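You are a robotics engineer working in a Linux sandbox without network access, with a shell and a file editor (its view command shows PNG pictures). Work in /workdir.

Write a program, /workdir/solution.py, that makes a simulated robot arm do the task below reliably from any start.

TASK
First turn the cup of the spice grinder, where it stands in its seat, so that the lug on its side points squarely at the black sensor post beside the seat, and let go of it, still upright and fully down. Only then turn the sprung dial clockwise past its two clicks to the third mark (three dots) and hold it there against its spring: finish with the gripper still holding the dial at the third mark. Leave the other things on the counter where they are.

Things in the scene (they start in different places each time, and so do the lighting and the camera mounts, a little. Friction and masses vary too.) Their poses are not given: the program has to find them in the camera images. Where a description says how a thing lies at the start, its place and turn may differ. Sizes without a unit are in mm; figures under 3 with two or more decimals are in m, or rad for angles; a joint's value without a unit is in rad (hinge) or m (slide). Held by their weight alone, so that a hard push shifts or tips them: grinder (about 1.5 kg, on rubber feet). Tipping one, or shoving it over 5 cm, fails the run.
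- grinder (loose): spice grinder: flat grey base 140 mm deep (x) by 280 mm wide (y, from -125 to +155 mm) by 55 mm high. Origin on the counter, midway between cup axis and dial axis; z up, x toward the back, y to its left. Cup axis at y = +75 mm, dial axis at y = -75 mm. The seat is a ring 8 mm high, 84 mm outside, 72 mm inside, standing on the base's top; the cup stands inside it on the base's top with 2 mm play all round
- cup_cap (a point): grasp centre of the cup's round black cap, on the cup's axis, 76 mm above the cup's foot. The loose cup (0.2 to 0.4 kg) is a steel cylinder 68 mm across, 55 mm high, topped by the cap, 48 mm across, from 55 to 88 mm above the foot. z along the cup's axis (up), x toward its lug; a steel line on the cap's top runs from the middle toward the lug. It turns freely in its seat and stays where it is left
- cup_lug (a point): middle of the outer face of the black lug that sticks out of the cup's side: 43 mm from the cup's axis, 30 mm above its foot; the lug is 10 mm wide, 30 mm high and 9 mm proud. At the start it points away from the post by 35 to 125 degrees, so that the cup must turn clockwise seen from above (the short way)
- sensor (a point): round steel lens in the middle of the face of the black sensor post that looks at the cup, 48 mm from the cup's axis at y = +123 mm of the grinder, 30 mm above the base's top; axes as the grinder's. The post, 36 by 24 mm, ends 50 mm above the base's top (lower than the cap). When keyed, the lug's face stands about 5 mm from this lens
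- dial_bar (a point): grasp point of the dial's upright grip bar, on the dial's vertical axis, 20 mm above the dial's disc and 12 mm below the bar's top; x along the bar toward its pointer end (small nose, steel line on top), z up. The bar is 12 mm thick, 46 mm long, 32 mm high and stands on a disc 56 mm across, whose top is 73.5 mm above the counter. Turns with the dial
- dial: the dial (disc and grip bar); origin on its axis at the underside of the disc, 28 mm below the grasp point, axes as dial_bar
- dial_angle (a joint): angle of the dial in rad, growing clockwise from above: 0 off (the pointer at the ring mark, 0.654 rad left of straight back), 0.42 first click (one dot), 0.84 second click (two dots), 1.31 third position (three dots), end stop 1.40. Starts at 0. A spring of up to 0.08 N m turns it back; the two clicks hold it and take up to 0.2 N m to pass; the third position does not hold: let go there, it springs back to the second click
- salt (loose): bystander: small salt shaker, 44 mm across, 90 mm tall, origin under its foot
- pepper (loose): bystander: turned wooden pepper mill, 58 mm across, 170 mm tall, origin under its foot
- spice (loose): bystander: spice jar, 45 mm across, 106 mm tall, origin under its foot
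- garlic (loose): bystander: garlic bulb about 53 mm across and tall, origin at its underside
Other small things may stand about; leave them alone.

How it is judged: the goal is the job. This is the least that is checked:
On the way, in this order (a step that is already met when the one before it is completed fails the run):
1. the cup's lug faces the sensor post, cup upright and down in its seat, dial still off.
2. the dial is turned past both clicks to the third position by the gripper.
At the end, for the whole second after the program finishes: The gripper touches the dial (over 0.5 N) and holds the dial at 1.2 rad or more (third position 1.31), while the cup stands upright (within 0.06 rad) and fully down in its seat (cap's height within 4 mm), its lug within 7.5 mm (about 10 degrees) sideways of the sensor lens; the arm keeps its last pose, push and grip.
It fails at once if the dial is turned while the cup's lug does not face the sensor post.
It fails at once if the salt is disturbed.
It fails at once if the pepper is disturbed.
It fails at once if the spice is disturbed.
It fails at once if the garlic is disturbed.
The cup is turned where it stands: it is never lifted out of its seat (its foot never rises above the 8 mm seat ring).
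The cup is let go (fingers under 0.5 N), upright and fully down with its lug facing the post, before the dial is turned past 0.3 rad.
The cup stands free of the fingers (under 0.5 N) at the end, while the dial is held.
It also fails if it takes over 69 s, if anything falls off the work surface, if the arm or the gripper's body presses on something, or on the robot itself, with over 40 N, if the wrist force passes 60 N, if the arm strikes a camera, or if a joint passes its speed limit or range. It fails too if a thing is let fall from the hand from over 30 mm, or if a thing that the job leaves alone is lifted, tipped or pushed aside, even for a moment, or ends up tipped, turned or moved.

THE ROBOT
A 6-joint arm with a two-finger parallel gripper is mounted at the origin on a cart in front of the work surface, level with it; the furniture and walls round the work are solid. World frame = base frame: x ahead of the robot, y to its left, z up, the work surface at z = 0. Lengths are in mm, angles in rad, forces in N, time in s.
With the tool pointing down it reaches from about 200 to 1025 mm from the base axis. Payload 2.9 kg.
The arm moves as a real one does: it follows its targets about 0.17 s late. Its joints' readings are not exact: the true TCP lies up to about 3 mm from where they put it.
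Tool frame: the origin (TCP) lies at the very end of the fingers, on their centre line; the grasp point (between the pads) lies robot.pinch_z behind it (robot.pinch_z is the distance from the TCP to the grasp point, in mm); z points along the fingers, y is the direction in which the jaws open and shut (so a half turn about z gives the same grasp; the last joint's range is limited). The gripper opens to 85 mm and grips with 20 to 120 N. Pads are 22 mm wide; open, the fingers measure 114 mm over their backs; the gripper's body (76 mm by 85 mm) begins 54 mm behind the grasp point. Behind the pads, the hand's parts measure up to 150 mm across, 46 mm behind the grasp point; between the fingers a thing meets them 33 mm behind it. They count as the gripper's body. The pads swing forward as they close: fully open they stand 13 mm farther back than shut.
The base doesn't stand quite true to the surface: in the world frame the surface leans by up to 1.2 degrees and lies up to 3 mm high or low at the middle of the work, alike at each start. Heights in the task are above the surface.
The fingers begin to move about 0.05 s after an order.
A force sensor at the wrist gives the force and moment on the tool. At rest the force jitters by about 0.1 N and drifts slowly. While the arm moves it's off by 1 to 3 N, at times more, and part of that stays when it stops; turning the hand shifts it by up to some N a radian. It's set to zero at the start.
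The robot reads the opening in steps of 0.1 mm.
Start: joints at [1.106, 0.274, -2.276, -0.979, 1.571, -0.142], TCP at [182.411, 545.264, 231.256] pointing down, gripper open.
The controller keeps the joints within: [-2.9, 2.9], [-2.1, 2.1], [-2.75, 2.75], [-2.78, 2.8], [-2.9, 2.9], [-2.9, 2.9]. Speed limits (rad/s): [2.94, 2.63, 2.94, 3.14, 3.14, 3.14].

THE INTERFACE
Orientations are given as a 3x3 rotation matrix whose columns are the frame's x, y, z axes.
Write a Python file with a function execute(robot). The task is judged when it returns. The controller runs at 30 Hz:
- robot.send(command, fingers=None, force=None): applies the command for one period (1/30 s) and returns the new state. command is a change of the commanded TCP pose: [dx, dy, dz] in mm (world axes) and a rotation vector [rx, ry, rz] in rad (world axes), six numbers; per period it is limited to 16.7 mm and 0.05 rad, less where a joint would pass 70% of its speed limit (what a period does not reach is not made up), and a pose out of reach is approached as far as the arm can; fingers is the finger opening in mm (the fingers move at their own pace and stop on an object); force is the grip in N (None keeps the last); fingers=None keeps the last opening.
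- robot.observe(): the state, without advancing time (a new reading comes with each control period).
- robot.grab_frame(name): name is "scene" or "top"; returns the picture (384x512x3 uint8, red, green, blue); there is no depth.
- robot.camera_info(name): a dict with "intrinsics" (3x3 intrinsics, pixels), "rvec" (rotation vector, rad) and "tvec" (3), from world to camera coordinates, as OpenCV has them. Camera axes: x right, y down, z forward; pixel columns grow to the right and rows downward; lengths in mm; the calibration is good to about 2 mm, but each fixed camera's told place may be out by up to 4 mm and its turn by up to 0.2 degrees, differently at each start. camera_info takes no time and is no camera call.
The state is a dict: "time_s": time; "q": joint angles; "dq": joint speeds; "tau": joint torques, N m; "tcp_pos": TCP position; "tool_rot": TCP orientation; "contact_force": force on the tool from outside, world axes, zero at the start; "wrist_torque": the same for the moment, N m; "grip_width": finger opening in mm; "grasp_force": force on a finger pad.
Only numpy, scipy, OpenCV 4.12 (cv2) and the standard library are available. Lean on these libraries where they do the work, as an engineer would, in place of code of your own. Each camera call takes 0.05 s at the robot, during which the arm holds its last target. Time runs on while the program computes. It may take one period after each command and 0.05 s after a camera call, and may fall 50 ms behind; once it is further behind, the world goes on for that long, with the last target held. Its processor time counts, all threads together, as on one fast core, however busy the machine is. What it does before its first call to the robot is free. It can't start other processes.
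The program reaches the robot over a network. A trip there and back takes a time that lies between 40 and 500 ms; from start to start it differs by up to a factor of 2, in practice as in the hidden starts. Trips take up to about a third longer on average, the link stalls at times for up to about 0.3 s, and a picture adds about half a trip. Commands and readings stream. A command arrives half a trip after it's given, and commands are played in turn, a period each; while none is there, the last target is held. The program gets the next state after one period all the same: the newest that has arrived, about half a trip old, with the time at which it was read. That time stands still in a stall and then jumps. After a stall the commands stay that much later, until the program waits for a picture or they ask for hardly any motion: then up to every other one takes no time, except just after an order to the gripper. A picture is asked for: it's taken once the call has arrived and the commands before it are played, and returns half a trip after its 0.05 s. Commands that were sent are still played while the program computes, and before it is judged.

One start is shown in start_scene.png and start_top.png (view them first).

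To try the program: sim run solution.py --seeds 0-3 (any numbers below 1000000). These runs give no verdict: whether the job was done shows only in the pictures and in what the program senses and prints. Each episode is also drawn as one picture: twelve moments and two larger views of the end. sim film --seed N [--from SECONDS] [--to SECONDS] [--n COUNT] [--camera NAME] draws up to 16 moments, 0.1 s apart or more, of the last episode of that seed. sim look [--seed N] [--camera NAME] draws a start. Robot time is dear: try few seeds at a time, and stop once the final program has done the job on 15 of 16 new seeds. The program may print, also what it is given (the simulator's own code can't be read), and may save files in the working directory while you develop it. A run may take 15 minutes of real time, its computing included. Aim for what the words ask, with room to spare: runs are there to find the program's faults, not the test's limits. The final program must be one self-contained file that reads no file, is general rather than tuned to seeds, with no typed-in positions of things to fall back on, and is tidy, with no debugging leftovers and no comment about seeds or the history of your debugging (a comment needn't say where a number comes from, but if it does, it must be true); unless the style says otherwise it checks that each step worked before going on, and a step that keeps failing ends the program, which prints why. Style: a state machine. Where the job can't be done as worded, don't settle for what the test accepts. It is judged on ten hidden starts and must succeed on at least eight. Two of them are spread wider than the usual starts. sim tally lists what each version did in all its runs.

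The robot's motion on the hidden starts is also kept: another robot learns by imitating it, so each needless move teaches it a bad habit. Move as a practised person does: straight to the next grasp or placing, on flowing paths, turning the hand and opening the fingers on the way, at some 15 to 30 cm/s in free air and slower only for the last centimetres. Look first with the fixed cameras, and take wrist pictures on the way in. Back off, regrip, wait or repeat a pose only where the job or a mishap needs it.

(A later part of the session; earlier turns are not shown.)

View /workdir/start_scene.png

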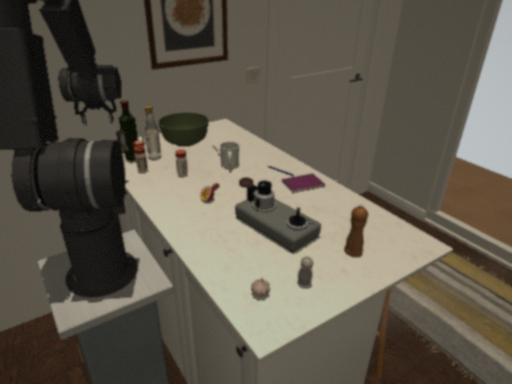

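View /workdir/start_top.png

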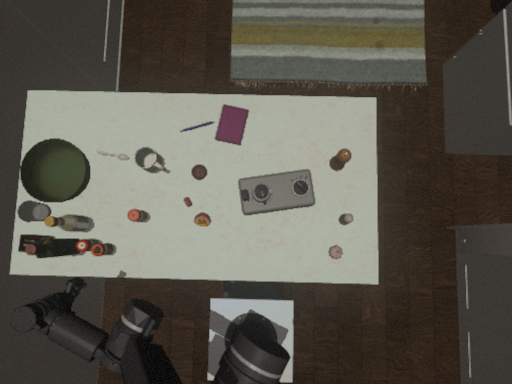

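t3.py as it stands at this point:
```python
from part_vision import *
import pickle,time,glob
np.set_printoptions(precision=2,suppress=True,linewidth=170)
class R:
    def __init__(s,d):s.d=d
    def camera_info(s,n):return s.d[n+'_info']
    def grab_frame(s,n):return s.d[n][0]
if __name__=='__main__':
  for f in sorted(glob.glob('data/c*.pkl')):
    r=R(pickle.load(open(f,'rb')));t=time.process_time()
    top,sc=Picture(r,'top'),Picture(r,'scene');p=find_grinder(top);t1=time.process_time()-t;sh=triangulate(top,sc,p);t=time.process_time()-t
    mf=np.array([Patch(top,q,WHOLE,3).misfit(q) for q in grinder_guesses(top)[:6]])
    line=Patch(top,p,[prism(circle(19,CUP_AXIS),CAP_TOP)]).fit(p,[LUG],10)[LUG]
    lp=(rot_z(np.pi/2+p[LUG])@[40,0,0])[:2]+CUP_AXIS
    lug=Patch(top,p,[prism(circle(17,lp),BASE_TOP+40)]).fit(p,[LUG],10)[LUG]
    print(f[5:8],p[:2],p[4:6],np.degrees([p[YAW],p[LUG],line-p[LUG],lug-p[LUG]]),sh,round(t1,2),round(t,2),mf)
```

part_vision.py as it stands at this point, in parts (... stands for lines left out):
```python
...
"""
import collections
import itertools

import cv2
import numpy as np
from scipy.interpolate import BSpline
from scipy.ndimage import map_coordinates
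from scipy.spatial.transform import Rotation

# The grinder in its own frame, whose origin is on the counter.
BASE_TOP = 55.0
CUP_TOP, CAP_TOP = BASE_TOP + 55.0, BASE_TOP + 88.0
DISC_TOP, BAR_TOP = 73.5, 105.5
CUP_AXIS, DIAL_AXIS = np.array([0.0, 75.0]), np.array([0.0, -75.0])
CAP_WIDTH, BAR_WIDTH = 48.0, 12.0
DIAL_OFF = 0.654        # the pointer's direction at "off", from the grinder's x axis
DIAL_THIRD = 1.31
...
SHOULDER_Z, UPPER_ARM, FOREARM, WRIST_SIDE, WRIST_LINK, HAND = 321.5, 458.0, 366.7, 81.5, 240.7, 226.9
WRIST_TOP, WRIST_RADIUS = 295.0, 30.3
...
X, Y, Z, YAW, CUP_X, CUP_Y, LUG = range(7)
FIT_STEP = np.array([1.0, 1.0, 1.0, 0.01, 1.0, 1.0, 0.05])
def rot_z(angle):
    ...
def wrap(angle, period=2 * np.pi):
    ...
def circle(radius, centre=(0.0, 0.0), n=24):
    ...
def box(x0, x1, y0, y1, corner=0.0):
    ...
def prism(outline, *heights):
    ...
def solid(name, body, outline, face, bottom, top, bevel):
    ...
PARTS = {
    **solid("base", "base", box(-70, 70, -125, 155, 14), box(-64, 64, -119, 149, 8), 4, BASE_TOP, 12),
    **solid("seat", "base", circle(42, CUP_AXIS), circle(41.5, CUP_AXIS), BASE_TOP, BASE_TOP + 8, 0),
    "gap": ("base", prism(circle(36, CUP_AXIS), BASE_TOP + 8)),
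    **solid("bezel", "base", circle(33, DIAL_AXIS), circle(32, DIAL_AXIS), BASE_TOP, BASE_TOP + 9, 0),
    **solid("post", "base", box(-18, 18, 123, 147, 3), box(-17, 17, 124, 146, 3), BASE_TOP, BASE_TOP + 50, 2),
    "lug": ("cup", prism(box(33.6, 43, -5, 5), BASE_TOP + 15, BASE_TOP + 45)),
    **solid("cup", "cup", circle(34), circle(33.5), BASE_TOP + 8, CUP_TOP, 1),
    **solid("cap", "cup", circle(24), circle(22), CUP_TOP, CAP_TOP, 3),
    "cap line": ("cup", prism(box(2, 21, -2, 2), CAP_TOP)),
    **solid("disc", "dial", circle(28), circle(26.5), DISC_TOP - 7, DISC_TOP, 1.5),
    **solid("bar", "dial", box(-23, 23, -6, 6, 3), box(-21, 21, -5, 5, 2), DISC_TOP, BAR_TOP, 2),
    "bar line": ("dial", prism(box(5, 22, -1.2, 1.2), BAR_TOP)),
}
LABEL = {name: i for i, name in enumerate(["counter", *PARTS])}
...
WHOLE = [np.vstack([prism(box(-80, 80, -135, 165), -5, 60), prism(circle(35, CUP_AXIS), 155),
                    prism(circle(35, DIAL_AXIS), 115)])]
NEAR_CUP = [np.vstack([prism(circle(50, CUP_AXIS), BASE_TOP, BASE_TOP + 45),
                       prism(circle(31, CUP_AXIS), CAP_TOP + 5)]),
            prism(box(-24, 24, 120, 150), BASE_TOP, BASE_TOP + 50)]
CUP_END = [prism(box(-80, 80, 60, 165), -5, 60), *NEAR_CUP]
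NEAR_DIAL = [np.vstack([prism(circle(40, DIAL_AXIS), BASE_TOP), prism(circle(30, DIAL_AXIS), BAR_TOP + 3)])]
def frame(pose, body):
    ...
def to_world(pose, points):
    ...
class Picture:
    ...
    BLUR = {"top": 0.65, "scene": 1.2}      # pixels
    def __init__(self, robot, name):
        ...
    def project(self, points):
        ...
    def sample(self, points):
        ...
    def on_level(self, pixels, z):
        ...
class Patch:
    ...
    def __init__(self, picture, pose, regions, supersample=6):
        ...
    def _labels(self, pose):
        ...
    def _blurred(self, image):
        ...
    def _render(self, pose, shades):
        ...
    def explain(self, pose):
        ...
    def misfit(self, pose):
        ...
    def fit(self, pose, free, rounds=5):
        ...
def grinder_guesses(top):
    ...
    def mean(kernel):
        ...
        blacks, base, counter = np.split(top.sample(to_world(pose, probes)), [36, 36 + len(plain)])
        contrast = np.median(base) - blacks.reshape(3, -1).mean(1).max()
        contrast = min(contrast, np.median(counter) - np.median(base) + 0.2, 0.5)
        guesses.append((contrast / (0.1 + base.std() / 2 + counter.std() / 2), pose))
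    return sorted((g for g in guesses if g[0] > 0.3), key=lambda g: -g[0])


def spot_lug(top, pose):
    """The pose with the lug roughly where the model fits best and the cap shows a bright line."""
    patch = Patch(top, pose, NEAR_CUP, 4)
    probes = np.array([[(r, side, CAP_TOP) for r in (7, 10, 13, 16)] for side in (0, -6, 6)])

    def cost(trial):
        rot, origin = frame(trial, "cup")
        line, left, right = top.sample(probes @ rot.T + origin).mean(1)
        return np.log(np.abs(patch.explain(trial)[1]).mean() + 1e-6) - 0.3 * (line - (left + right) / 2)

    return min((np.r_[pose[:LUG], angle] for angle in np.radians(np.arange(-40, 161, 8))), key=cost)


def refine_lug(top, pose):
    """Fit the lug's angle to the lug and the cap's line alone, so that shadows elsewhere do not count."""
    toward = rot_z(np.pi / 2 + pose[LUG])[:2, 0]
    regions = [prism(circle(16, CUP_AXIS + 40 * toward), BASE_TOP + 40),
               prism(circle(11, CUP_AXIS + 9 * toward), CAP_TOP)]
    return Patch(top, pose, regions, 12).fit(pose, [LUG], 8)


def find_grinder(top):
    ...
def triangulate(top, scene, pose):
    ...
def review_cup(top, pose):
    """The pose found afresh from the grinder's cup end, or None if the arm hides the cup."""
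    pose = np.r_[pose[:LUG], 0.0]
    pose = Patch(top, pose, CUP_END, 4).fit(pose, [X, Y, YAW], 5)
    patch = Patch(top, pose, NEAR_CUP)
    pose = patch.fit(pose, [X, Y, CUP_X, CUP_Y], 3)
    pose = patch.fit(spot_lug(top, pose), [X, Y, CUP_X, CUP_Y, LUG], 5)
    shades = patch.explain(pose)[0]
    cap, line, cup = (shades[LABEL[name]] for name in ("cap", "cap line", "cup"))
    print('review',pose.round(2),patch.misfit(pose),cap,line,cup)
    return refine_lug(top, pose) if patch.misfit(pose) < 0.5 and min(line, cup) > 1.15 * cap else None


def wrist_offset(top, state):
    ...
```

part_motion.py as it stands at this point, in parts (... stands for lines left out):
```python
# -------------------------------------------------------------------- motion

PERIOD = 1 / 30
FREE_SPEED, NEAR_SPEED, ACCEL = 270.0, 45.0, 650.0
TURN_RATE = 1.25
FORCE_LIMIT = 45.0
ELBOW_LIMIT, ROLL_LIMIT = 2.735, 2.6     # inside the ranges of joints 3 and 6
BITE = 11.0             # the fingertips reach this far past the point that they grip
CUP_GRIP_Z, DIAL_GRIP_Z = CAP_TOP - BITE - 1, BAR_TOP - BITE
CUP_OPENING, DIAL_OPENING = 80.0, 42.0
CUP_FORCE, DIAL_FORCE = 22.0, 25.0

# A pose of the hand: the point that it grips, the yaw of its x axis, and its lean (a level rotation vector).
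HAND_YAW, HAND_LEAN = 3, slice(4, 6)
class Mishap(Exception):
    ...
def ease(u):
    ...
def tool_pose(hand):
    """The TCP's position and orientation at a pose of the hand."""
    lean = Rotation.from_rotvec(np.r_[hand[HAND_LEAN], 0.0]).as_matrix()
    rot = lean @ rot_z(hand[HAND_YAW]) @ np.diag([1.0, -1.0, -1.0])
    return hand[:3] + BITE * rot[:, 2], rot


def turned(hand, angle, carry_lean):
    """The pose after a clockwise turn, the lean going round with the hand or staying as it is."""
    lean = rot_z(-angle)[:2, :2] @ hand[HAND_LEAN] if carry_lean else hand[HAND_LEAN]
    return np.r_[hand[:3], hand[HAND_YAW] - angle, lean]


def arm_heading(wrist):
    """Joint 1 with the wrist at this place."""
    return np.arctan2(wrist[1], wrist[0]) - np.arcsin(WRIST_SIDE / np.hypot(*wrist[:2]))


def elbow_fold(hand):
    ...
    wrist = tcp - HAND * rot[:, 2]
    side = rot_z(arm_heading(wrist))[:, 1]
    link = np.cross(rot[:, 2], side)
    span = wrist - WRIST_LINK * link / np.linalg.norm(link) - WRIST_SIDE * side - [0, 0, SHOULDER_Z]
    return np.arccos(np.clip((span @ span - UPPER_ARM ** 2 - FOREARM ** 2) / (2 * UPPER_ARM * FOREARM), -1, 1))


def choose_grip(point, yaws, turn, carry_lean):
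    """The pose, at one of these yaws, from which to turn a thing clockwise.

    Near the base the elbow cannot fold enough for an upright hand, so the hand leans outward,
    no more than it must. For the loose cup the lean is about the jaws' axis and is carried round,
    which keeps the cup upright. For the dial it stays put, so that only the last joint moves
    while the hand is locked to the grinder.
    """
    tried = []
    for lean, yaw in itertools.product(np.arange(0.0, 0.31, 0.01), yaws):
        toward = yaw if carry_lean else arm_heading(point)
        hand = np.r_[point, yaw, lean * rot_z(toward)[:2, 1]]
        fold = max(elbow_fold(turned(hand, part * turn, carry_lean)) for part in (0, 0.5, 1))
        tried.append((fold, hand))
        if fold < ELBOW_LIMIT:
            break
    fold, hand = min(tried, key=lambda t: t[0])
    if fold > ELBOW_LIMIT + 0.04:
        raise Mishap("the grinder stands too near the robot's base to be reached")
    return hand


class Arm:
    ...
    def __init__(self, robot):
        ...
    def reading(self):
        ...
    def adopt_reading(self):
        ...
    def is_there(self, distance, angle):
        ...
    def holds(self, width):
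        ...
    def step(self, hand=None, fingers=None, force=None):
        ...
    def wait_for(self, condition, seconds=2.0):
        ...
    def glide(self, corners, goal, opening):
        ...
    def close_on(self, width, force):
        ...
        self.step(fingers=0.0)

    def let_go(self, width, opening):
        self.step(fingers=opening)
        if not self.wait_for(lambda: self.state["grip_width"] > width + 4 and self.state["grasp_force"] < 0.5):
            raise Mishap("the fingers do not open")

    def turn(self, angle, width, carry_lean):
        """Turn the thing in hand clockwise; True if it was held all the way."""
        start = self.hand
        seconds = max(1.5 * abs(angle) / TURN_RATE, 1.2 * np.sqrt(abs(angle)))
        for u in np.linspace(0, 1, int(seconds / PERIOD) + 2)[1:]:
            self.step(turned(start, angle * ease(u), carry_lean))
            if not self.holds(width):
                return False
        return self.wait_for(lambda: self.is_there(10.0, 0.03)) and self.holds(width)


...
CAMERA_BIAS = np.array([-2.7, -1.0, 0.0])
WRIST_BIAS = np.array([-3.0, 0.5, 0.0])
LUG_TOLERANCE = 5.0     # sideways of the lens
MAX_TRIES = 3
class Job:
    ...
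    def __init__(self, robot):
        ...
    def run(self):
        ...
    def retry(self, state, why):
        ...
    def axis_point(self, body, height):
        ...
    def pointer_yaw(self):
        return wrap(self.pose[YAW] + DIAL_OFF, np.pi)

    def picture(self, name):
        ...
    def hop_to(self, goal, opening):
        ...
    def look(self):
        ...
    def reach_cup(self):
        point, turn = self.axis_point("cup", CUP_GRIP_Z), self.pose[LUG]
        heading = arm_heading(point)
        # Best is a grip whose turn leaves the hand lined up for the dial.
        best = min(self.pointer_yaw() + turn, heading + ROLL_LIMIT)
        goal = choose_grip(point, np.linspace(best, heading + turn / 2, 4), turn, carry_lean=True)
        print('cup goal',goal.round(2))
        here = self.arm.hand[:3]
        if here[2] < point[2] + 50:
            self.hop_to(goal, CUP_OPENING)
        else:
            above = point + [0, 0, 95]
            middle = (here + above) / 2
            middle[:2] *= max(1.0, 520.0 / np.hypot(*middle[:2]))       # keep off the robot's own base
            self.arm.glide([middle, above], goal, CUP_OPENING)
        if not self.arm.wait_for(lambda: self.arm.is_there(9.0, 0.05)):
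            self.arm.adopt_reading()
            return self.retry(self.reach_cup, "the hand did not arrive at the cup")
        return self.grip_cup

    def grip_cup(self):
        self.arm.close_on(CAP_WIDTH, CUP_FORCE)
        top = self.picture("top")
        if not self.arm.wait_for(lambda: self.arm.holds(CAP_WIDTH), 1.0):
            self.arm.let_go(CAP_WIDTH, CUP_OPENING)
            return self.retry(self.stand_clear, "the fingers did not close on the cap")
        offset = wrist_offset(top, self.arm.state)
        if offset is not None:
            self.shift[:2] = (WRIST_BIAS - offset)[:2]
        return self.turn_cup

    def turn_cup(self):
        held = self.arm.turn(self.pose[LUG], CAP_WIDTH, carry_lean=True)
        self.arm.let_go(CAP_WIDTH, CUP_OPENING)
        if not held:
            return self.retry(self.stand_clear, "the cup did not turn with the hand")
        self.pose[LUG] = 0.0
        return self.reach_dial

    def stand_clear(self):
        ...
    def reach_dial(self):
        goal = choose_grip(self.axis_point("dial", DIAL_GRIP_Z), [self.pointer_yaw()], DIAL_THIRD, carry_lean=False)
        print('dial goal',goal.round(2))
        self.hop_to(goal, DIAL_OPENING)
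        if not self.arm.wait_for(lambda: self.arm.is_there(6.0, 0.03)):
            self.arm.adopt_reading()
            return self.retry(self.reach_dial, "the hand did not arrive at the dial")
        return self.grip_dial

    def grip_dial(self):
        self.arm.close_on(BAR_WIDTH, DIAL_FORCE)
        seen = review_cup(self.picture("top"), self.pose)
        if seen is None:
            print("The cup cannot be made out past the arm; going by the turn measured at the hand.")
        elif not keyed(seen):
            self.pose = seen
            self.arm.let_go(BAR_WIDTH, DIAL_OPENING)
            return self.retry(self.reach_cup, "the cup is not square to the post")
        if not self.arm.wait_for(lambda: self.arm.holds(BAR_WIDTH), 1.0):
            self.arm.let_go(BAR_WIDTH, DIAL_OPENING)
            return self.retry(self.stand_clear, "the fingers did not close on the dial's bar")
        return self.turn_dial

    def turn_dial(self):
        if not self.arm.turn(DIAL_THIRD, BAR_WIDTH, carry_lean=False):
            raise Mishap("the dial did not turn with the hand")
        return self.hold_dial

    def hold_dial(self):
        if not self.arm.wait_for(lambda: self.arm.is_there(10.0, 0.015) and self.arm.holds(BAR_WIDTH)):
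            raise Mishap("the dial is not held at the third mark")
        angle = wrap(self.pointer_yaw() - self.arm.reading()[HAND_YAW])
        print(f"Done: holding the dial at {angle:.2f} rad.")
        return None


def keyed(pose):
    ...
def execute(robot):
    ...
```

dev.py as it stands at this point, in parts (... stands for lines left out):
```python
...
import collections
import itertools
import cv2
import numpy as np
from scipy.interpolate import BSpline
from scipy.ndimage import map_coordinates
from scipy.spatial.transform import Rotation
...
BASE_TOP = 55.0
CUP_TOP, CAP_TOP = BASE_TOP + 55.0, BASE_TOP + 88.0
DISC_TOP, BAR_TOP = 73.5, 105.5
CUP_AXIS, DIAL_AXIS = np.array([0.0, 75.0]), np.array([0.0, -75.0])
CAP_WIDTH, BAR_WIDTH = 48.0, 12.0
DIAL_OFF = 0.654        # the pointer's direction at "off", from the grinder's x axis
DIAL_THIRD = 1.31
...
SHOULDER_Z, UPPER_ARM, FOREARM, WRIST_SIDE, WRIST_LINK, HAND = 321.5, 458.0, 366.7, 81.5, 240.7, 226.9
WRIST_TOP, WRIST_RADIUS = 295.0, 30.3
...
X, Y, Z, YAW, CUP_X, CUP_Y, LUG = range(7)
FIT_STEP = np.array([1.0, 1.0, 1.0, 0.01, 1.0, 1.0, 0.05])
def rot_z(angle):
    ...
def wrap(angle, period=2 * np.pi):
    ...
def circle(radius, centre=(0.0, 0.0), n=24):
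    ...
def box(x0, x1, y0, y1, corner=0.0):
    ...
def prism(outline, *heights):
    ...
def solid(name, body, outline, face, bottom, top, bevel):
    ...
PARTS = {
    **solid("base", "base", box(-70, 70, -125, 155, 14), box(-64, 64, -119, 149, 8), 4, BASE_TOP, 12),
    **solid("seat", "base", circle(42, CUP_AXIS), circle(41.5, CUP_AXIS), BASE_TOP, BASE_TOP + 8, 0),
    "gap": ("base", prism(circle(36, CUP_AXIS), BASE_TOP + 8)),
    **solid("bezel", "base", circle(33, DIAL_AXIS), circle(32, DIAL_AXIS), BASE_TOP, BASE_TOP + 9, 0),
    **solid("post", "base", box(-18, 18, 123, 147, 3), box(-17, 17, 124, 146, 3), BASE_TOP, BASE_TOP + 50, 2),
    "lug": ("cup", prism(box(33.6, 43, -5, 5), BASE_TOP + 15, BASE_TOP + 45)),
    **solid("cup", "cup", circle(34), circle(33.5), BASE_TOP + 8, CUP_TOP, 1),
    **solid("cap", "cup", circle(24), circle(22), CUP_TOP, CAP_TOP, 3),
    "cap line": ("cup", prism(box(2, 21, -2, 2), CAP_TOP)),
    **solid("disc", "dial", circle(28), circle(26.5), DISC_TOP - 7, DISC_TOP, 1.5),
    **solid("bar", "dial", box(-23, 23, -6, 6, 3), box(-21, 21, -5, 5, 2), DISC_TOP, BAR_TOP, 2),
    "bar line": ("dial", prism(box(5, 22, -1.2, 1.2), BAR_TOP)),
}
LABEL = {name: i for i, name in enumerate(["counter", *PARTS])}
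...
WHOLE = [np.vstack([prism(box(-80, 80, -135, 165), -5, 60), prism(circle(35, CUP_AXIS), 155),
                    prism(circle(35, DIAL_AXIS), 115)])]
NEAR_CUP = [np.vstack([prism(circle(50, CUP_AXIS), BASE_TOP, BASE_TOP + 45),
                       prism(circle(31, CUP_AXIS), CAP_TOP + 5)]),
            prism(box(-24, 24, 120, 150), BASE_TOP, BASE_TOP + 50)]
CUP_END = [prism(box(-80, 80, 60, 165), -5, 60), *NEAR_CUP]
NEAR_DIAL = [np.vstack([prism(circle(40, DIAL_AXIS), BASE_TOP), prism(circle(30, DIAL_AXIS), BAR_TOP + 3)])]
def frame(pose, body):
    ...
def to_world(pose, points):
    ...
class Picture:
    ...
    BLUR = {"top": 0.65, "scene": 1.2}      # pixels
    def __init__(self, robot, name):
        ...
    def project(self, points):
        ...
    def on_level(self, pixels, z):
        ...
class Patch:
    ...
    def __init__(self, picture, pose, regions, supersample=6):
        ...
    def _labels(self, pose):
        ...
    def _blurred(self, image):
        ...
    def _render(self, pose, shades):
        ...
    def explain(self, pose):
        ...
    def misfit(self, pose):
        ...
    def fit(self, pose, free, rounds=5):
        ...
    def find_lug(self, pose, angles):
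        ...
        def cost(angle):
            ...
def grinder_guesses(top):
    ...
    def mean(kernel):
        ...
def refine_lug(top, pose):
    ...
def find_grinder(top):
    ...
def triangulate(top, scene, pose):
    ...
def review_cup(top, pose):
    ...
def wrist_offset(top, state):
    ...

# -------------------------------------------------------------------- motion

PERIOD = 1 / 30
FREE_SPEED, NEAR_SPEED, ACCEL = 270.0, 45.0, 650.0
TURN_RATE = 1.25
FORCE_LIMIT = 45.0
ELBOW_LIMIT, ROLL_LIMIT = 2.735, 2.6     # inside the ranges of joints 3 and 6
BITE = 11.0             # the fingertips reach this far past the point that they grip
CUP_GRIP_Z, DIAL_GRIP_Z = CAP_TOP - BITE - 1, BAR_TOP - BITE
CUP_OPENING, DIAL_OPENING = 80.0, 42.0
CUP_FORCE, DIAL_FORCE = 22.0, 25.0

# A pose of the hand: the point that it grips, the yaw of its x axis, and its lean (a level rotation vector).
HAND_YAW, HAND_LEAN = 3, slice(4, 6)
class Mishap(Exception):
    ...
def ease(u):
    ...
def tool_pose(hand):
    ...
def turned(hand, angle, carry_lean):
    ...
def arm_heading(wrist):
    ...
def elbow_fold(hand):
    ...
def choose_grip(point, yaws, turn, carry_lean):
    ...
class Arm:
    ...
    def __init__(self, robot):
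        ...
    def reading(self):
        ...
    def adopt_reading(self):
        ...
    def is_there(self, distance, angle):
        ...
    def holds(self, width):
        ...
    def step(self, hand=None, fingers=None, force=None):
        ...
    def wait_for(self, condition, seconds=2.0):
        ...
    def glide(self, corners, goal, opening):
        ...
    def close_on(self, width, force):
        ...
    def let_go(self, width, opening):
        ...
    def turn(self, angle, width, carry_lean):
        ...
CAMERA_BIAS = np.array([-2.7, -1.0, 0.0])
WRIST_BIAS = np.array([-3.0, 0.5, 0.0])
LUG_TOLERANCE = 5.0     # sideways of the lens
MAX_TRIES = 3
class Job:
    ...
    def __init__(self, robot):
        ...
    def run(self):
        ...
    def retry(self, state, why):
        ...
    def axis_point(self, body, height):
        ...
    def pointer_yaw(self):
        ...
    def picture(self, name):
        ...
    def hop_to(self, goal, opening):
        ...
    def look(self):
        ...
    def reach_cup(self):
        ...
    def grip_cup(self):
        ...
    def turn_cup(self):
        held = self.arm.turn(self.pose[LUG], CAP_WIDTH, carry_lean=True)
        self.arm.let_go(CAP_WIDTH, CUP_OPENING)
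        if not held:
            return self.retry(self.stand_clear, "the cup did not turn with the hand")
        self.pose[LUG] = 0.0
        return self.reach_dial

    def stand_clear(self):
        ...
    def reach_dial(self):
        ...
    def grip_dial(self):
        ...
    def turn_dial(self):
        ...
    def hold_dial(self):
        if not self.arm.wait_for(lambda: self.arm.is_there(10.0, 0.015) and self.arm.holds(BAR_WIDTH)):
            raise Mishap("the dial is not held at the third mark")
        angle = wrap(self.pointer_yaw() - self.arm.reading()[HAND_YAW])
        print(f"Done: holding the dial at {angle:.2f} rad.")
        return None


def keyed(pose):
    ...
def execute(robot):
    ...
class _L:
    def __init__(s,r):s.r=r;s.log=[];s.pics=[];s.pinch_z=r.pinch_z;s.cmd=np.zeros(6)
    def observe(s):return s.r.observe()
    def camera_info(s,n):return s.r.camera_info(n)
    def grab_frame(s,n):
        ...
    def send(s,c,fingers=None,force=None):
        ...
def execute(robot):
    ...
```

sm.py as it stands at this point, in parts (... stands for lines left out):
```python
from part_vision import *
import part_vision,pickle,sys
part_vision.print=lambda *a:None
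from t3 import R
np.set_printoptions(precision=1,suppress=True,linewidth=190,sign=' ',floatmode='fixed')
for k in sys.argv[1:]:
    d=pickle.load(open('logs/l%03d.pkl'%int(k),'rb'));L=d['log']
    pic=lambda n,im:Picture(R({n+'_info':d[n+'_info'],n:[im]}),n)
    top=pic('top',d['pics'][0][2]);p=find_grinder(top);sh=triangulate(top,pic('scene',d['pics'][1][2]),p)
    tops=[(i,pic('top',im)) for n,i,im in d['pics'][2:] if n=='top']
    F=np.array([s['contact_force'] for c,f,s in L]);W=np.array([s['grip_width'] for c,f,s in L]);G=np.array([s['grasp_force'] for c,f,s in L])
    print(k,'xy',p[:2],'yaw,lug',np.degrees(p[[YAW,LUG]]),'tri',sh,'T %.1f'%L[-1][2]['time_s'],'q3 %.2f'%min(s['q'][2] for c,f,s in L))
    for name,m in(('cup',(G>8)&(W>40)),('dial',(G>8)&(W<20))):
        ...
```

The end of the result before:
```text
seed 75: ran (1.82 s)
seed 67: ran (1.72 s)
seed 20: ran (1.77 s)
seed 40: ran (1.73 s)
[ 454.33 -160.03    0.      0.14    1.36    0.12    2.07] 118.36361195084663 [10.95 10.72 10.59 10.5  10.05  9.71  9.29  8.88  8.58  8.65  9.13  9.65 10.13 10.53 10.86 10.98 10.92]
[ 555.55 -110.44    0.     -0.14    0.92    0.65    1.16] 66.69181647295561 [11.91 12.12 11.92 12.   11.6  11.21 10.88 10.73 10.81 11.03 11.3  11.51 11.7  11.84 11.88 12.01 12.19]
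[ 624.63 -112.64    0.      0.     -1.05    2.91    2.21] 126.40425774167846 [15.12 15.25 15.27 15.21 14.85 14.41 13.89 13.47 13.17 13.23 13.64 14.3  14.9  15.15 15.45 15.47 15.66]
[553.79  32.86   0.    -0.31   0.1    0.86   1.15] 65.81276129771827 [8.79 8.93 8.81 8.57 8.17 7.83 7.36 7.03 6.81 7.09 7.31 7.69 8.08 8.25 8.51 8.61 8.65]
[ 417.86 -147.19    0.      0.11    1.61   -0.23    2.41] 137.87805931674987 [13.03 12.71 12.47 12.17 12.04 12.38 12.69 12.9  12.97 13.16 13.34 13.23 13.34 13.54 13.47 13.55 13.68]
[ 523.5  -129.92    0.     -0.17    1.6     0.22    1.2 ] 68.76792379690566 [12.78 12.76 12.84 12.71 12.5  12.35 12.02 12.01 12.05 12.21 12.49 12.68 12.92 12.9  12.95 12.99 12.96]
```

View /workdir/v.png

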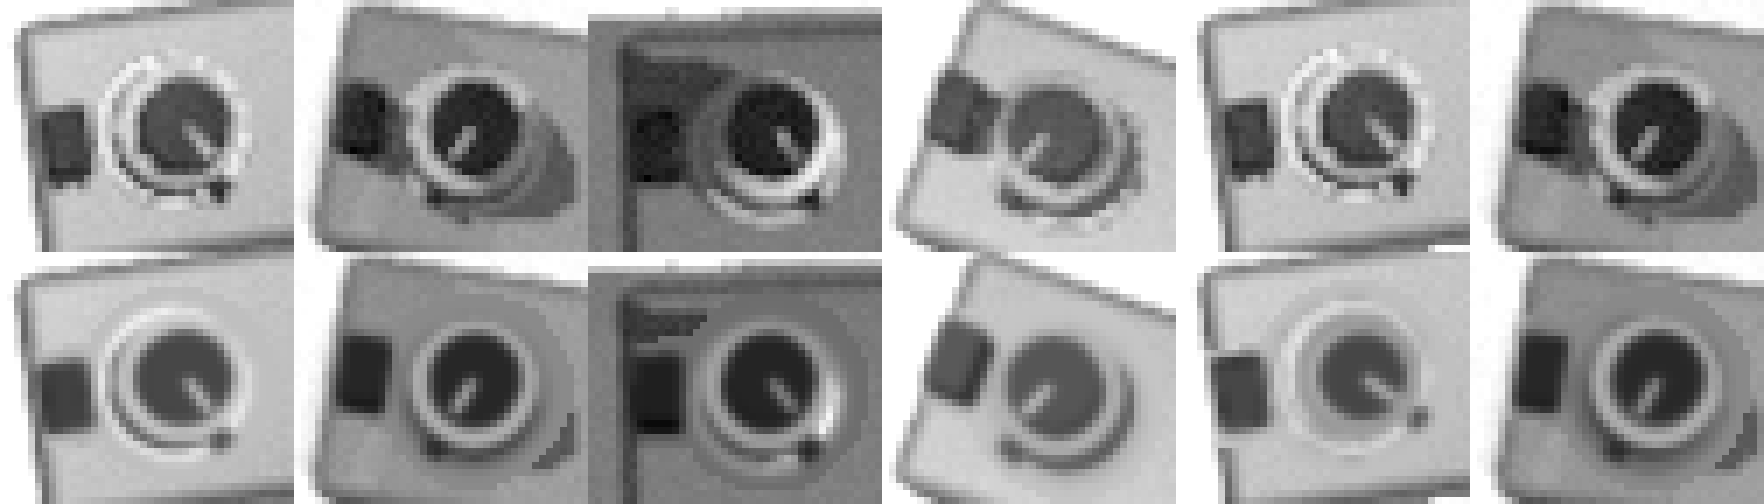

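```bash
cd /workdir; python3 - <<'E'
s=open('part_vision.py').read()
def rep(a,b):
    global s
    assert a in s,a
    s=s.replace(a,b)
a=s.index('def spot_lug');b=s.index('def refine_lug')
s=s[:a]+'''def spot_lug(top, pose):
    """The pose with the lug roughly where the model fits best, near where the cap shows a bright line."""
    patch = Patch(top, pose, NEAR_CUP, 4)
    probes = np.array([[(r, side, CAP_TOP) for r in (7, 10, 13, 16)] for side in (0, -6, 6)])
    trials = [np.r_[pose[:LUG], angle] for angle in np.radians(np.arange(-40, 161, 8))]
    errors = np.array([np.abs(patch.explain(trial)[1]).mean() for trial in trials])
    frames = [frame(trial, "cup") for trial in trials]
    line, left, right = top.sample(np.array([probes @ rot.T + origin for rot, origin in frames])).mean(2).T
    brightness = maximum_filter1d(line - (left + right) / 2, 5)
    return trials[np.argmin(np.log(errors + 1e-6) - 0.3 * brightness)]


'''+s[b:]
rep("import map_coordinates","import map_coordinates, maximum_filter1d")
rep("patch.misfit(pose) < 0.5 ","patch.misfit(pose) < 0.68 ")
open('part_vision.py','w').write(s)
s=open('part_motion.py').read()
rep("wrap(self.pose[YAW] + DIAL_OFF, np.pi)","wrap(self.pose[YAW], np.pi) + DIAL_OFF")
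open('part_motion.py','w').write(s)
E
OMP_NUM_THREADS=1 python3 lk.py | sed 's/rank.*mis//' | cut -c1-28 | paste - - - - ; cat part_vision.py part_motion.py logwrap.py > dev.py; for s in 29 75 36 72; do sim run dev.py --seeds $s; done; python3 sm.py 15 16 17 18
```

```text
20 [606 -97] [   0  127] [-0	21 [527 -46] [-19  41] [ 0.1	22 [565 -47] [   4  109] [ 0	23 [ 594   96] [-18  53] [ 1
24 [ 511   65] [  0  46] [ 1	25 [ 445 -103] [ -7 107] [ 1	26 [466 -54] [  7  52] [ 3.2	27 [451 -33] [-9 53] [ 1.44 
28 [536  -1] [-18 120] [ 0.6	29 [405 -33] [-11  72] [ 1.3	30 [466 -94] [  1  48] [-0.2	31 [625 -29] [-3 51] [ 0.92 
32 [444 -12] [-8 95] [ 2.31 	33 [ 579   67] [-11  86] [ 1	34 [505 -50] [   7  116] [-0	35 [553 -94] [  16  115] [ 0
36 [427  -8] [ -5 112] [ 2.7	37 [620 -77] [  6  41] [ 0.0	38 [ 475 -111] [  4  82] [ 2	39 [466 -37] [-8 57] [ 1.24 
40 [ 533   14] [-20  66] [ 1	41 [ 488  134] [ 12  91] [ 2	42 [ 589   44] [   5  107] [	43 [ 469 -124] [ 13  60] [-0
44 [ 547 -109] [ 18  67] [-0	45 [ 436   71] [ 12  85] [ 1	46 [488 -37] [   4  105] [ 3	47 [ 621   77] [-15 114] [ 1
48 [606 -90] [  8  84] [ 1.9	49 [ 445 -102] [   1  123] [	50 [ 555  110] [ 16  84] [ 0	51 [559  -7] [-14  99] [ 2.2
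52 [565 -38] [-20  33] [ 1.6	53 [ 478  132] [ 15  98] [ 1	54 [ 438 -103] [  2  46] [ 1	55 [ 526  142] [-10 120] [ 2
56 [628  -2] [  9  68] [ 1.0	57 [ 592 -131] [ -8 101] [ 2	58 [ 491   55] [-14  48] [-1	59 [ 451   22] [ -5 122] [ 1
60 [504 -85] [  18  122] [ 2	61 [ 435   76] [   8  119] [	62 [ 580  113] [-10 113] [ 1	63 [ 561   88] [-1 61] [ 2.4
64 [ 501   80] [-9 93] [ 1.8	65 [559 -74] [-12  39] [ 1.1	66 [ 570   82] [  4  76] [ 0	67 [ 523 -130] [-10  69] [ 1
68 [ 527  147] [  2  80] [ 1	69 [ 617   18] [  9  77] [ 1	70 [ 543   99] [ 17  34] [ 2	71 [621  -3] [  4  55] [ 0.7
72 [ 545 -149] [-17  39] [ 0	73 [ 497   81] [ 18  50] [ 0	74 [533 -96] [   5  104] [ 0	75 [ 418 -147] [   6  122] [
76 [ 630   16] [   7  124] [	77 [ 461    2] [-8 43] [-0.6	78 [ 469  167] [ 12  65] [ 1	79 [ 580   29] [-21  72] [ 1
c00 [ 468  199] [ 18  72] [ 	c01 [ 607    3] [-20 102] [-	c02 [571 -15] [-9 41] [-0.70	c03 [551 -81] [  3  51] [-0.
c04 [563 -63] [-17  52] [ 0.	c05 [ 454   56] [-17  39] [-	c06 [541  -9] [-5 65] [ 1.28	c07 [ 571   72] [-11 109] [-
c08 [ 557   76] [ 11  70] [ 	c09 [624 -42] [  11  118] [ 	c10 [ 546   39] [-14 112] [ 	c11 [588 -90] [-19  45] [ 0.
c12 [ 521  140] [ 13  91] [ 	c13 [ 617   25] [-18  71] [ 	c14 [ 570 -164] [-16  39] [ 	c15 [ 454 -160] [   8  118] 
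c16 [ 556 -110] [-8 67] [ 0.	c17 [ 625 -113] [   0  126] 	c18 [ 554   33] [-18  66] [ 	
seed 29: ran (12.54 s, 0.26 s of it while the program computed)
  peaks (forces smoothed over 0.04 s; joint_speed as a share of its limit): {'wrist_N': 22.0, 'joint_speed': 0.39}
  printed:
    pose [439.05 -25.71   0.    -0.16  -0.02  -0.38   1.23] [ 0.79 -2.7   0.45]
    cup goal [451.84  45.25 131.45   1.72  -0.    -0.  ]
    wrist [-1.25 -2.75  0.  ] 0.47431836
    dial goal [425.22 -96.48  94.95   0.49   0.     0.01]
    review [438.43 -22.66   0.    -0.17   1.05  -0.22  -0.04] 0.520220943238568 24.689200344459838 168.68148476246628 112.63347453932316
    Done: holding the dial at 1.30 rad.
    log 15
seed 29 drawn, picture: /workdir/pics/film_36_29.png
1 run
seed 75: ran (14.0 s, 0.24 s of it while the program computed)
  peaks (forces smoothed over 0.04 s; joint_speed as a share of its limit): {'wrist_N': 12.03, 'joint_speed': 0.47}
  printed:
    pose [ 454.33 -160.03    0.      0.14    1.36    0.12    2.07] [-0.27 -1.37  1.35]
    cup goal [445.13 -86.81 132.35   2.23  -0.    -0.  ]
    wrist [ 0.   -0.25  0.  ] 0.53376156
    dial goal [ 461.59 -233.58   95.85    0.79    0.      0.  ]
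    review [ 454.03 -159.15    0.      0.14    1.71    0.61    0.05] 0.3626161647870153 46.469282685274635 173.66397791228988 134.85626513444095
    Done: holding the dial at 1.30 rad.
    log 16
seed 75 drawn, picture: /workdir/pics/film_37_75.png
1 run
seed 36: ran (13.85 s, 0.34 s of it while the program computed)
  peaks (forces smoothed over 0.04 s; joint_speed as a share of its limit): {'wrist_N': 19.86, 'joint_speed': 0.51}
  printed:
    pose [455.59   7.24   0.    -0.06   0.96  -0.32   1.94] [-0.15 -0.73  2.66]
    cup goal [461.14  80.99 133.66   2.53  -0.    -0.  ]
    wrist [-2.75 -1.5   0.  ] 0.40172854
    dial goal [450.58 -65.6   97.16   0.59   0.     0.  ]
    review [453.4    9.36   0.    -0.08   0.59  -0.83   0.09] 0.290484671654276 51.89298016960321 120.33936761918788 141.61465992180777
    Done: holding the dial at 1.30 rad.
    log 17
seed 36 drawn, picture: /workdir/pics/film_38_36.png
1 run
seed 72: ran (12.87 s, 0.31 s of it while the program computed)
  peaks (forces smoothed over 0.04 s; joint_speed as a share of its limit): {'wrist_N': 10.25, 'joint_speed': 0.38}
  printed:
    pose [ 570.38 -164.27    0.     -0.27    0.1     1.87    0.68] [-5.15  0.85  0.06]
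    cup goal [586.03 -89.42 131.06   1.06  -0.     0.  ]
    wrist [3.25 0.5  0.  ] 0.4939889
    dial goal [ 543.94 -236.5    94.56    0.38    0.      0.  ]
    review [ 568.15 -161.86    0.     -0.29    0.16    1.03    0.06] 0.5984915103346218 50.73065199627172 116.74642973971035 115.88076921140264
    Done: holding the dial at 1.30 rad.
    log 18
seed 72 drawn, picture: /workdir/pics/film_39_72.png
1 run
15 xy [439.0 -25.7] yaw,lug [-9.3 70.5] tri [ 3.5 -1.7  0.4] T 10.9 q3 -2.73
    cup F0 [  1.3  -2.8 -14.6] F1 [ 2.3  3.5 -8.3] max 15 err [ 0.9 -0.6  1.5] w 47.19 47.31999999999999 wrist [-1.2 -2.8  0.0]
    dial F0 [ -0.8   8.5 -12.3] F1 [  4.9  17.7 -12.7] max 24 err [ 1.7 -0.5  2.5] w 11.44 19.889999999999997 wrist [-1.5  2.5  0.0]
    moved (array([-0.6,  3.1]), array([ 1.0, -0.2]), array([-0.3, -2.3]))
    moved (array([-0.8,  6.1]), array([ 1.0, -0.1]), array([-0.7, -0.7]))
16 xy [ 454.3 -160.0] yaw,lug [   7.9  118.4] tri [ 2.4 -0.4  1.4] T 12.4 q3 -2.68
    cup F0 [  1.4  -0.9 -12.1] F1 [ 1.8  1.5 -6.8] max 13 err [ 0.5 -0.7  1.4] w 47.19 47.19 wrist [ 0.0 -0.2  0.0]
    dial F0 [ -1.2  -1.9 -11.1] F1 [-0.4  6.4 -1.0] max 12 err [ 0.8 -0.1  1.3] w 11.44 11.44 wrist [-0.8  2.5  0.0]
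    moved (array([-0.3,  0.9]), array([ 1.7,  0.6]), array([-0.0,  3.1]))
    moved (array([-0.6,  0.9]), array([ 1.8,  0.4]), array([-0.1,  2.8]))
17 xy [ 455.6    7.2] yaw,lug [ -3.6 111.4] tri [ 2.5  0.3  2.7] T 12.1 q3 -2.68
    cup F0 [ 2.3  2.0 -9.8] F1 [ 1.8 -0.2 -5.6] max 11 err [ 0.9 -0.5  1.3] w 47.19 47.709999999999994 wrist [-2.8 -1.5  0.0]
    dial F0 [ -0.6   0.8 -10.6] F1 [ -8.2 -10.5 -10.4] max 22 err [ 0.5  0.2  1.3] w 11.309999999999999 11.309999999999999 wrist [-2.0 -1.2  0.0]
    moved (array([-2.2,  2.1]), array([ 0.6, -0.8]), array([-0.7,  5.1]))
    moved (array([-1.8,  1.8]), array([ 0.7, -1.1]), array([-0.5,  3.3]))
18 xy [ 570.4 -164.3] yaw,lug [-15.6  38.9] tri [-2.4  1.9  0.1] T 11.2 q3 -2.49
    cup F0 [-0.0 -1.5 -6.2] F1 [ 0.4  2.5 -1.2] max 8 err [ 0.5 -0.4  1.3] w 47.19 47.19 wrist [ 3.2  0.5  0.0]
    dial F0 [-0.5  2.5 -6.1] F1 [ 1.9 10.6 -3.8] max 12 err [ 0.5 -0.0  1.0] w 11.44 11.44 wrist [ 3.0  1.0  0.0]
    moved (array([-2.2,  2.4]), array([ 0.2,  1.0]), array([-0.8,  2.5]))
    moved (array([-1.2,  4.4]), array([-0.5,  0.5]), array([-1.0,  1.9]))
```

```bash
cd /workdir; python3 - <<'E'
s=open('dev.py').read()
# leaned cup grip, forced by a tighter elbow limit, then feel for the end stop
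t=s.replace('2.735, 2.6','2.60, 2.6');open('d1.py','w').write(t)
t=s.replace('''        print(f"Done''','''        st=self.arm.hand.copy()
        for i in range(60):
            self.arm.step(turned(st,min(i*0.003,0.15),False));S=self.arm.state
            if i%3==0:print('%.3f %.2f w%.1f'%(wrap(self.pointer_yaw() - self.arm.reading()[HAND_YAW]),S['wrist_torque'][2],S['grip_width']))
        print(f"Done''').replace('''        if not held:''','''        if not held or not self.failures:''').replace("held = self.arm.turn(self.pose[LUG],","held = self.arm.turn(self.pose[LUG]*(1 if self.failures else .5),")
open('d2.py','w').write(t)
E
sim run d1.py --seeds 29; sim run d2.py --seeds 8; python3 sm.py 19
cat > oc.py <<'E'
from part_vision import *
import part_vision,pickle,sys
from t3 import R
M=[];part_vision.print=lambda *a:M.append(a[2])
np.set_printoptions(precision=1,suppress=True,linewidth=220);ims=[]
for k in (7,15,16,17,18,14):
    d=pickle.load(open('logs/l%03d.pkl'%k,'rb'));pic=lambda im:Picture(R({'top_info':d['top_info'],'top':[im]}),'top')
    t=pic(d['pics'][0][2]);p=find_grinder(t);im=d['pics'][-1][2];c=t.project(to_world(p,np.array([[0,75,140.]])))[0].astype(int);out=[]
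    src=pickle.load(open('logs/l002.pkl','rb'))['pics'][2][2][235:275,215:275]
    for edge in (20,12,8,5,2,0,-3,-8,-20):
        o=im.copy();o[c[1]+edge:c[1]+edge+40,c[0]-25:c[0]+35]=src;q=review_cup(pic(o),p)
        out.append('%d:%s(%.2f)'%(edge,'-' if q is None else '%.1f/%.1f'%(q[CUP_X]-43*np.sin(q[LUG]),np.hypot(*q[4:6])),M[-1]))
        if edge==5:ims.append(cv2.resize(np.vstack([x[c[1]-30:c[1]+50,c[0]-35:c[0]+45,::-1] for x in(im,o)]),None,fx=3.5,fy=3.5))
    print(k,*out)
cv2.imwrite('v.png',np.hstack(ims))
E
python3 oc.py
```

View /workdir/v.png

```text
seed 29: ran (6.52 s, 0.23 s of it while the program computed)
  peaks (forces smoothed over 0.04 s; joint_speed as a share of its limit): {'wrist_N': 52.23, 'joint_speed': 0.27}
  printed:
    pose [439.05 -25.71   0.    -0.16  -0.02  -0.38   1.23] [ 0.79 -2.7   0.45]
    cup goal [451.84  45.25 131.45   0.53  -0.08   0.13]
    wrist [-3.25  1.25  0.  ] 0.62507224
    Stopped in turn_cup: the hand pushes too hard on something.
    log 19
seed 29 drawn, picture: /workdir/pics/film_40_29.png
1 run
seed 8: ran (20.69 s, 0.32 s of it while the program computed)
  peaks (forces smoothed over 0.04 s; joint_speed as a share of its limit): {'wrist_N': 17.14, 'joint_speed': 0.38}
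  printed:
    pose [557.49  75.52   0.     0.19   0.5   -0.06   1.22] [-1.58 -1.23  0.79]
    cup goal [541.89 147.91 131.79   2.07  -0.    -0.  ]
    wrist [ 0.  -1.5  0. ] 0.58844084
    Trying again: the cup did not turn with the hand.
    pose [557.2   75.59   0.     0.2    0.95  -0.85   0.6 ] [-1.52 -1.29  0.75]
    cup goal [542.12 147.2  131.75   1.45  -0.     0.  ]
    wrist [-0.5  0.   0. ] 0.55485433
    dial goal [569.36   2.54  95.25   0.85   0.     0.  ]
    review [557.16  76.79   0.     0.2    0.57  -0.57   0.02] 0.2776558941051612 53.74069307448898 169.31559648952972 175.1897267089264
    1.297 0.04 w11.4
    1.300 0.06 w11.4
    1.302 0.06 w11.4
    1.306 0.06 w11.4
    1.313 0.05 w11.4
    1.322 0.05 w11.4
    1.330 0.08 w11.4
    1.339 0.07 w11.4
    1.348 0.06 w11.4
    1.357 0.05 w11.4
    1.366 0.07 w11.4
    1.375 0.05 w11.4
    1.384 0.06 w11.4
    1.393 0.06 w11.4
    1.402 0.15 w11.4
    1.411 0.24 w11.4
    1.420 0.31 w11.4
    1.428 0.40 w11.4
    1.437 0.50 w11.4
    1.445 0.55 w11.4
    Done: holding the dial at 1.30 rad.
    log 20
seed 8 drawn, picture: /workdir/pics/film_41_8.png
1 run
19 xy [439.0 -25.7] yaw,lug [-9.3 70.5] tri [ 3.5 -1.7  0.4] T 4.9 q3 -2.58
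    cup F0 [ -4.4  -2.6 -12.7] F1 [ -4.8  -1.3 -17.6] max 28 err [ 0.9 -0.3  1.3] w 47.31999999999999 47.31999999999999 wrist [-3.2  1.2  0.0]
    moved None
    moved None
7 20:0.2/1.0(0.54) 12:-(0.68) 8:-(0.75) 5:-(0.75) 2:-(0.79) 0:-(0.77) -3:-(0.77) -8:-(0.71) -20:-(0.74)
15 20:3.2/1.0(0.52) 12:3.0/1.0(0.57) 8:4.4/0.9(0.64) 5:-(0.68) 2:-(0.77) 0:-(0.80) -3:-(0.76) -8:-(0.82) -20:-(0.81)
16 20:-0.3/1.7(0.36) 12:-0.5/1.4(0.60) 8:-(0.76) 5:-(0.75) 2:-(0.71) 0:15.3/8.8(0.67) -3:-(0.78) -8:-(0.86) -20:-(0.81)
17 20:-3.1/1.0(0.30) 12:-3.2/1.3(0.59) 8:-(0.72) 5:-(0.82) 2:-(0.79) 0:-(0.76) -3:-(0.75) -8:-(0.71) -20:-(0.77)
18 20:-2.1/1.1(0.60) 12:-(0.72) 8:-(0.83) 5:-(0.90) 2:-(0.86) 0:-(0.84) -3:-(0.86) -8:-(0.85) -20:-(0.85)
14 20:-1.0/1.0(0.50) 12:0.5/2.8(0.55) 8:1.6/3.9(0.66) 5:-(0.74) 2:-(0.78) 0:-(0.80) -3:-(0.83) -8:-(0.92) -20:-(0.78)
```

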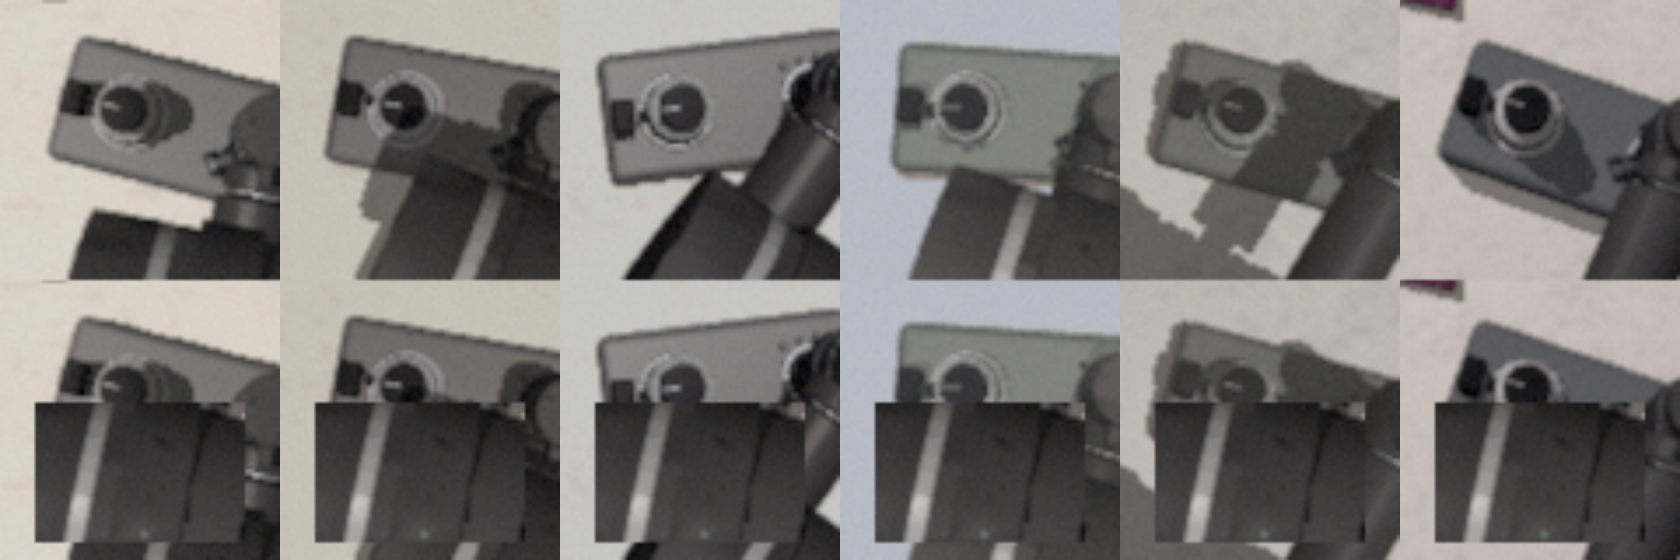

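```bash
cd /workdir; python3 - <<'E'
import pickle,numpy as np
np.set_printoptions(precision=3,suppress=True,linewidth=190)
d=pickle.load(open('logs/l019.pkl','rb'))
for c,f,s in d['log'][-32::2]:print(s['time_s'],(s['tcp_pos']-11*s['tool_rot'][:,2]).round(1),s['q'],s['contact_force'].round(0),s['grasp_force'],s['tau'][:4].round())
E
```

```text
3.6167 [453.1  46.5 146.5] [-0.041  0.371 -2.575 -1.256  1.494 -0.567] [ 0. -2.  1.] 0.0 [-12. -22.  -3. -12.]
3.6833 [453.2  45.9 141.6] [-0.042  0.391 -2.578 -1.279  1.494 -0.569] [-0. -0.  1.] 0.0 [-13. -28.  -4. -12.]
3.75 [453.1  45.6 138.1] [-0.042  0.404 -2.58  -1.294  1.493 -0.57 ] [ 0.  0. -0.] 0.0 [-14. -26.  -4. -12.]
3.8167 [453.   45.4 136. ] [-0.042  0.412 -2.581 -1.302  1.492 -0.57 ] [-0. -0.  1.] 0.0 [-11. -17.  -5. -12.]
3.8833 [453.   45.3 135. ] [-0.042  0.416 -2.582 -1.307  1.492 -0.57 ] [ 0. -1. -0.] 0.0 [ -9.  -4.  -6. -12.]
3.95 [453.1  45.2 134.5] [-0.042  0.418 -2.582 -1.309  1.491 -0.571] [ 0. -1. -0.] 0.0 [ -7.   5.  -7. -12.]
4.0167 [453.1  45.1 134.2] [-0.042  0.42  -2.582 -1.31   1.491 -0.571] [ 0. -1. -0.] 0.0 [ -6.  10.  -7. -12.]
4.0917 [452.9  45.  133.7] [-0.042  0.421 -2.582 -1.311  1.49  -0.571] [ 1. -1. -1.] 0.0 [ -4.  10.  -7. -13.]
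4.15 [452.7  45.  133.3] [-0.042  0.422 -2.582 -1.311  1.49  -0.571] [ 0. -1. -0.] 0.0 [ -2.   9.  -7. -13.]
4.4667 [452.7  45.  132.8] [-0.042  0.424 -2.583 -1.313  1.49  -0.571] [-3.  0. 13.] 21.278745532035828 [  1.  13.  -7. -11.]
4.5333 [452.7  45.  132.8] [-0.042  0.424 -2.583 -1.313  1.49  -0.571] [-3. -0. 13.] 21.278339624404907 [  1.  13.  -7. -11.]
4.6083 [452.7  45.  132.8] [-0.042  0.424 -2.583 -1.313  1.49  -0.571] [-3.  0. 13.] 21.278184056282043 [  0.  12.  -7. -10.]
4.6667 [452.7  45.  132.8] [-0.042  0.424 -2.583 -1.313  1.49  -0.571] [-3.  0. 13.] 21.278393268585205 [-2.  8. -6. -9.]
4.7417 [452.7  45.  132.8] [-0.042  0.424 -2.583 -1.313  1.49  -0.568] [-2. -1. 12.] 21.293540596961975 [-8. -4. -2. -4.]
4.8 [452.7  45.  132.8] [-0.042  0.424 -2.583 -1.313  1.49  -0.552] [-2. -0. 13.] 21.379373967647552 [-16. -17.   2.   2.]
4.8667 [452.5  44.9 132.6] [-0.043  0.424 -2.582 -1.311  1.49  -0.526] [ 2. -2. 28.] 22.898004055023193 [-20. -37.   8.   7.]
```

```bash
cd /workdir; python3 - <<'E'
s=open('part_motion.py').read()
def rep(a,b):
    global s
    assert a in s,a
    s=s.replace(a,b)
a=s.index('def turned(');b=s.index('def arm_heading');s=s[:a]+s[b:]
a=s.index('def choose_grip');b=s.index('class Arm')
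s=s[:a]+'''def grip_pose(point, yaw):
    """The hand's pose for gripping at a point: upright, or leaning outward where the elbow cannot fold enough.

    The lean stays as it is during a turn, so that only the last joint moves while the hand is locked to a thing.
    """
    for lean in np.arange(0.0, MAX_LEAN, 0.01):
        hand = np.r_[point, yaw, lean * rot_z(arm_heading(point))[:2, 1]]
        if elbow_fold(hand) < ELBOW_LIMIT:
            return hand
    raise Mishap("the grinder stands too near the robot's base to be reached")


'''+s[b:]
rep('BITE = 11.0','MAX_LEAN = 0.3\nBITE = 11.0')
rep('def turn(self, angle, width, carry_lean):','def turn(self, angle, width):')
rep('turned(start, angle * ease(u), carry_lean)','start - [0, 0, 0, angle * ease(u), 0, 0]')
rep('''        best = min(self.pointer_yaw() + turn, heading + ROLL_LIMIT)
        goal = choose_grip(point, np.linspace(best, heading + turn / 2, 4), turn, carry_lean=True)
''','''        goal = grip_pose(point, min(self.pointer_yaw() + turn, heading + ROLL_LIMIT))
        if goal[HAND_LEAN].any():
            goal[HAND_YAW] = heading + turn / 2     # keeps leaning pads flattest on the cap
''')
rep('CAP_WIDTH, carry_lean=True)','CAP_WIDTH)')
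rep('choose_grip(self.axis_point("dial", DIAL_GRIP_Z), [self.pointer_yaw()], DIAL_THIRD, carry_lean=False)','grip_pose(self.axis_point("dial", DIAL_GRIP_Z), self.pointer_yaw())')
rep('BAR_WIDTH, carry_lean=False)','BAR_WIDTH)')
open('part_motion.py','w').write(s)
E
sed -i 's/patch.misfit(pose) < 0.68/patch.misfit(pose) < 0.64/' part_vision.py
cat part_vision.py part_motion.py logwrap.py > dev.py; sed 's/2.735, 2.6/2.61, 2.6/' dev.py > d1.py; sim run d1.py --seeds 75; sim run d1.py --seeds 29;  python3 sm.py 21 22
```

```text
seed 75: ran (15.11 s, 0.42 s of it while the program computed)
  peaks (forces smoothed over 0.04 s; joint_speed as a share of its limit): {'wrist_N': 24.28, 'joint_speed': 0.44}
  printed:
    pose [ 454.33 -160.03    0.      0.14    1.36    0.12    2.07] [-0.28 -1.38  1.34]
    cup goal [445.12 -86.81 132.34   0.66   0.04   0.1 ]
    wrist [-0.5   1.25  0.  ] 0.6002309
    dial goal [ 462.09 -235.08   95.84    0.79    0.      0.  ]
    review [ 452.07 -160.59    0.      0.13    1.25    0.54    0.08] 0.33977633396725215 46.97376977801205 169.85733906041463 136.78822714207223
    Done: holding the dial at 1.30 rad.
    log 21
seed 75 drawn, picture: /workdir/pics/film_42_75.png
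1 run
seed 29: ran (12.75 s, 0.23 s of it while the program computed)
  peaks (forces smoothed over 0.04 s; joint_speed as a share of its limit): {'wrist_N': 18.73, 'joint_speed': 0.49}
  printed:
    pose [439.05 -25.71   0.    -0.16  -0.02  -0.38   1.23] [ 0.79 -2.7   0.45]
    cup goal [451.84  45.25 131.45   0.53   0.01   0.1 ]
    wrist [-1.5  2.5  0. ] 0.53678995
    dial goal [ 425.47 -101.73   94.95    0.49    0.08    0.17]
    review [438.23 -26.2    0.    -0.17  -0.08   0.13   0.01] 0.20568357041459384 32.993264112353366 147.2482867141066 136.8183769048013
    Done: holding the dial at 1.30 rad.
    log 22
seed 29 drawn, picture: /workdir/pics/film_43_29.png
1 run
21 xy [ 454.3 -160.0] yaw,lug [   7.9  118.4] tri [ 2.4 -0.4  1.3] T 13.5 q3 -2.60
    cup F0 [ -1.9  -2.7 -10.6] F1 [ -1.6 -10.2 -10.7] max 19 err [ 0.7 -0.4  1.4] w 47.19 47.839999999999996 wrist [-0.5  1.2  0.0]
    dial F0 [ -0.4  -7.4 -15.7] F1 [-6.6 -6.8 -7.5] max 25 err [ 0.4  0.0  1.1] w 11.44 11.44 wrist [-1.0  2.5  0.0]
    moved (array([-2.3, -0.6]), array([ 1.2,  0.5]), array([-0.5,  4.4]))
    moved (array([-2.9, -1.4]), array([ 1.9,  0.8]), array([-0.6,  4.8]))
22 xy [439.0 -25.7] yaw,lug [-9.3 70.5] tri [ 3.5 -1.7  0.4] T 11.1 q3 -2.61
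    cup F0 [ -3.9  -3.5 -13.5] F1 [  1.0  -8.4 -10.8] max 17 err [ 1.0 -0.3  1.5] w 47.19 47.58 wrist [-1.5  2.5  0.0]
    dial F0 [ -1.8   2.7 -12.4] F1 [ -4.6 -10.4  -9.7] max 15 err [ 0.9 -0.5  1.4] w 11.44 13.52 wrist [-2.8  3.8  0.0]
    moved (array([-0.8, -0.5]), array([-0.1,  0.1]), array([-0.3,  0.5]))
    moved (array([-0.6, -0.6]), array([-0.2,  0.2]), array([-0.2,  0.3]))
```

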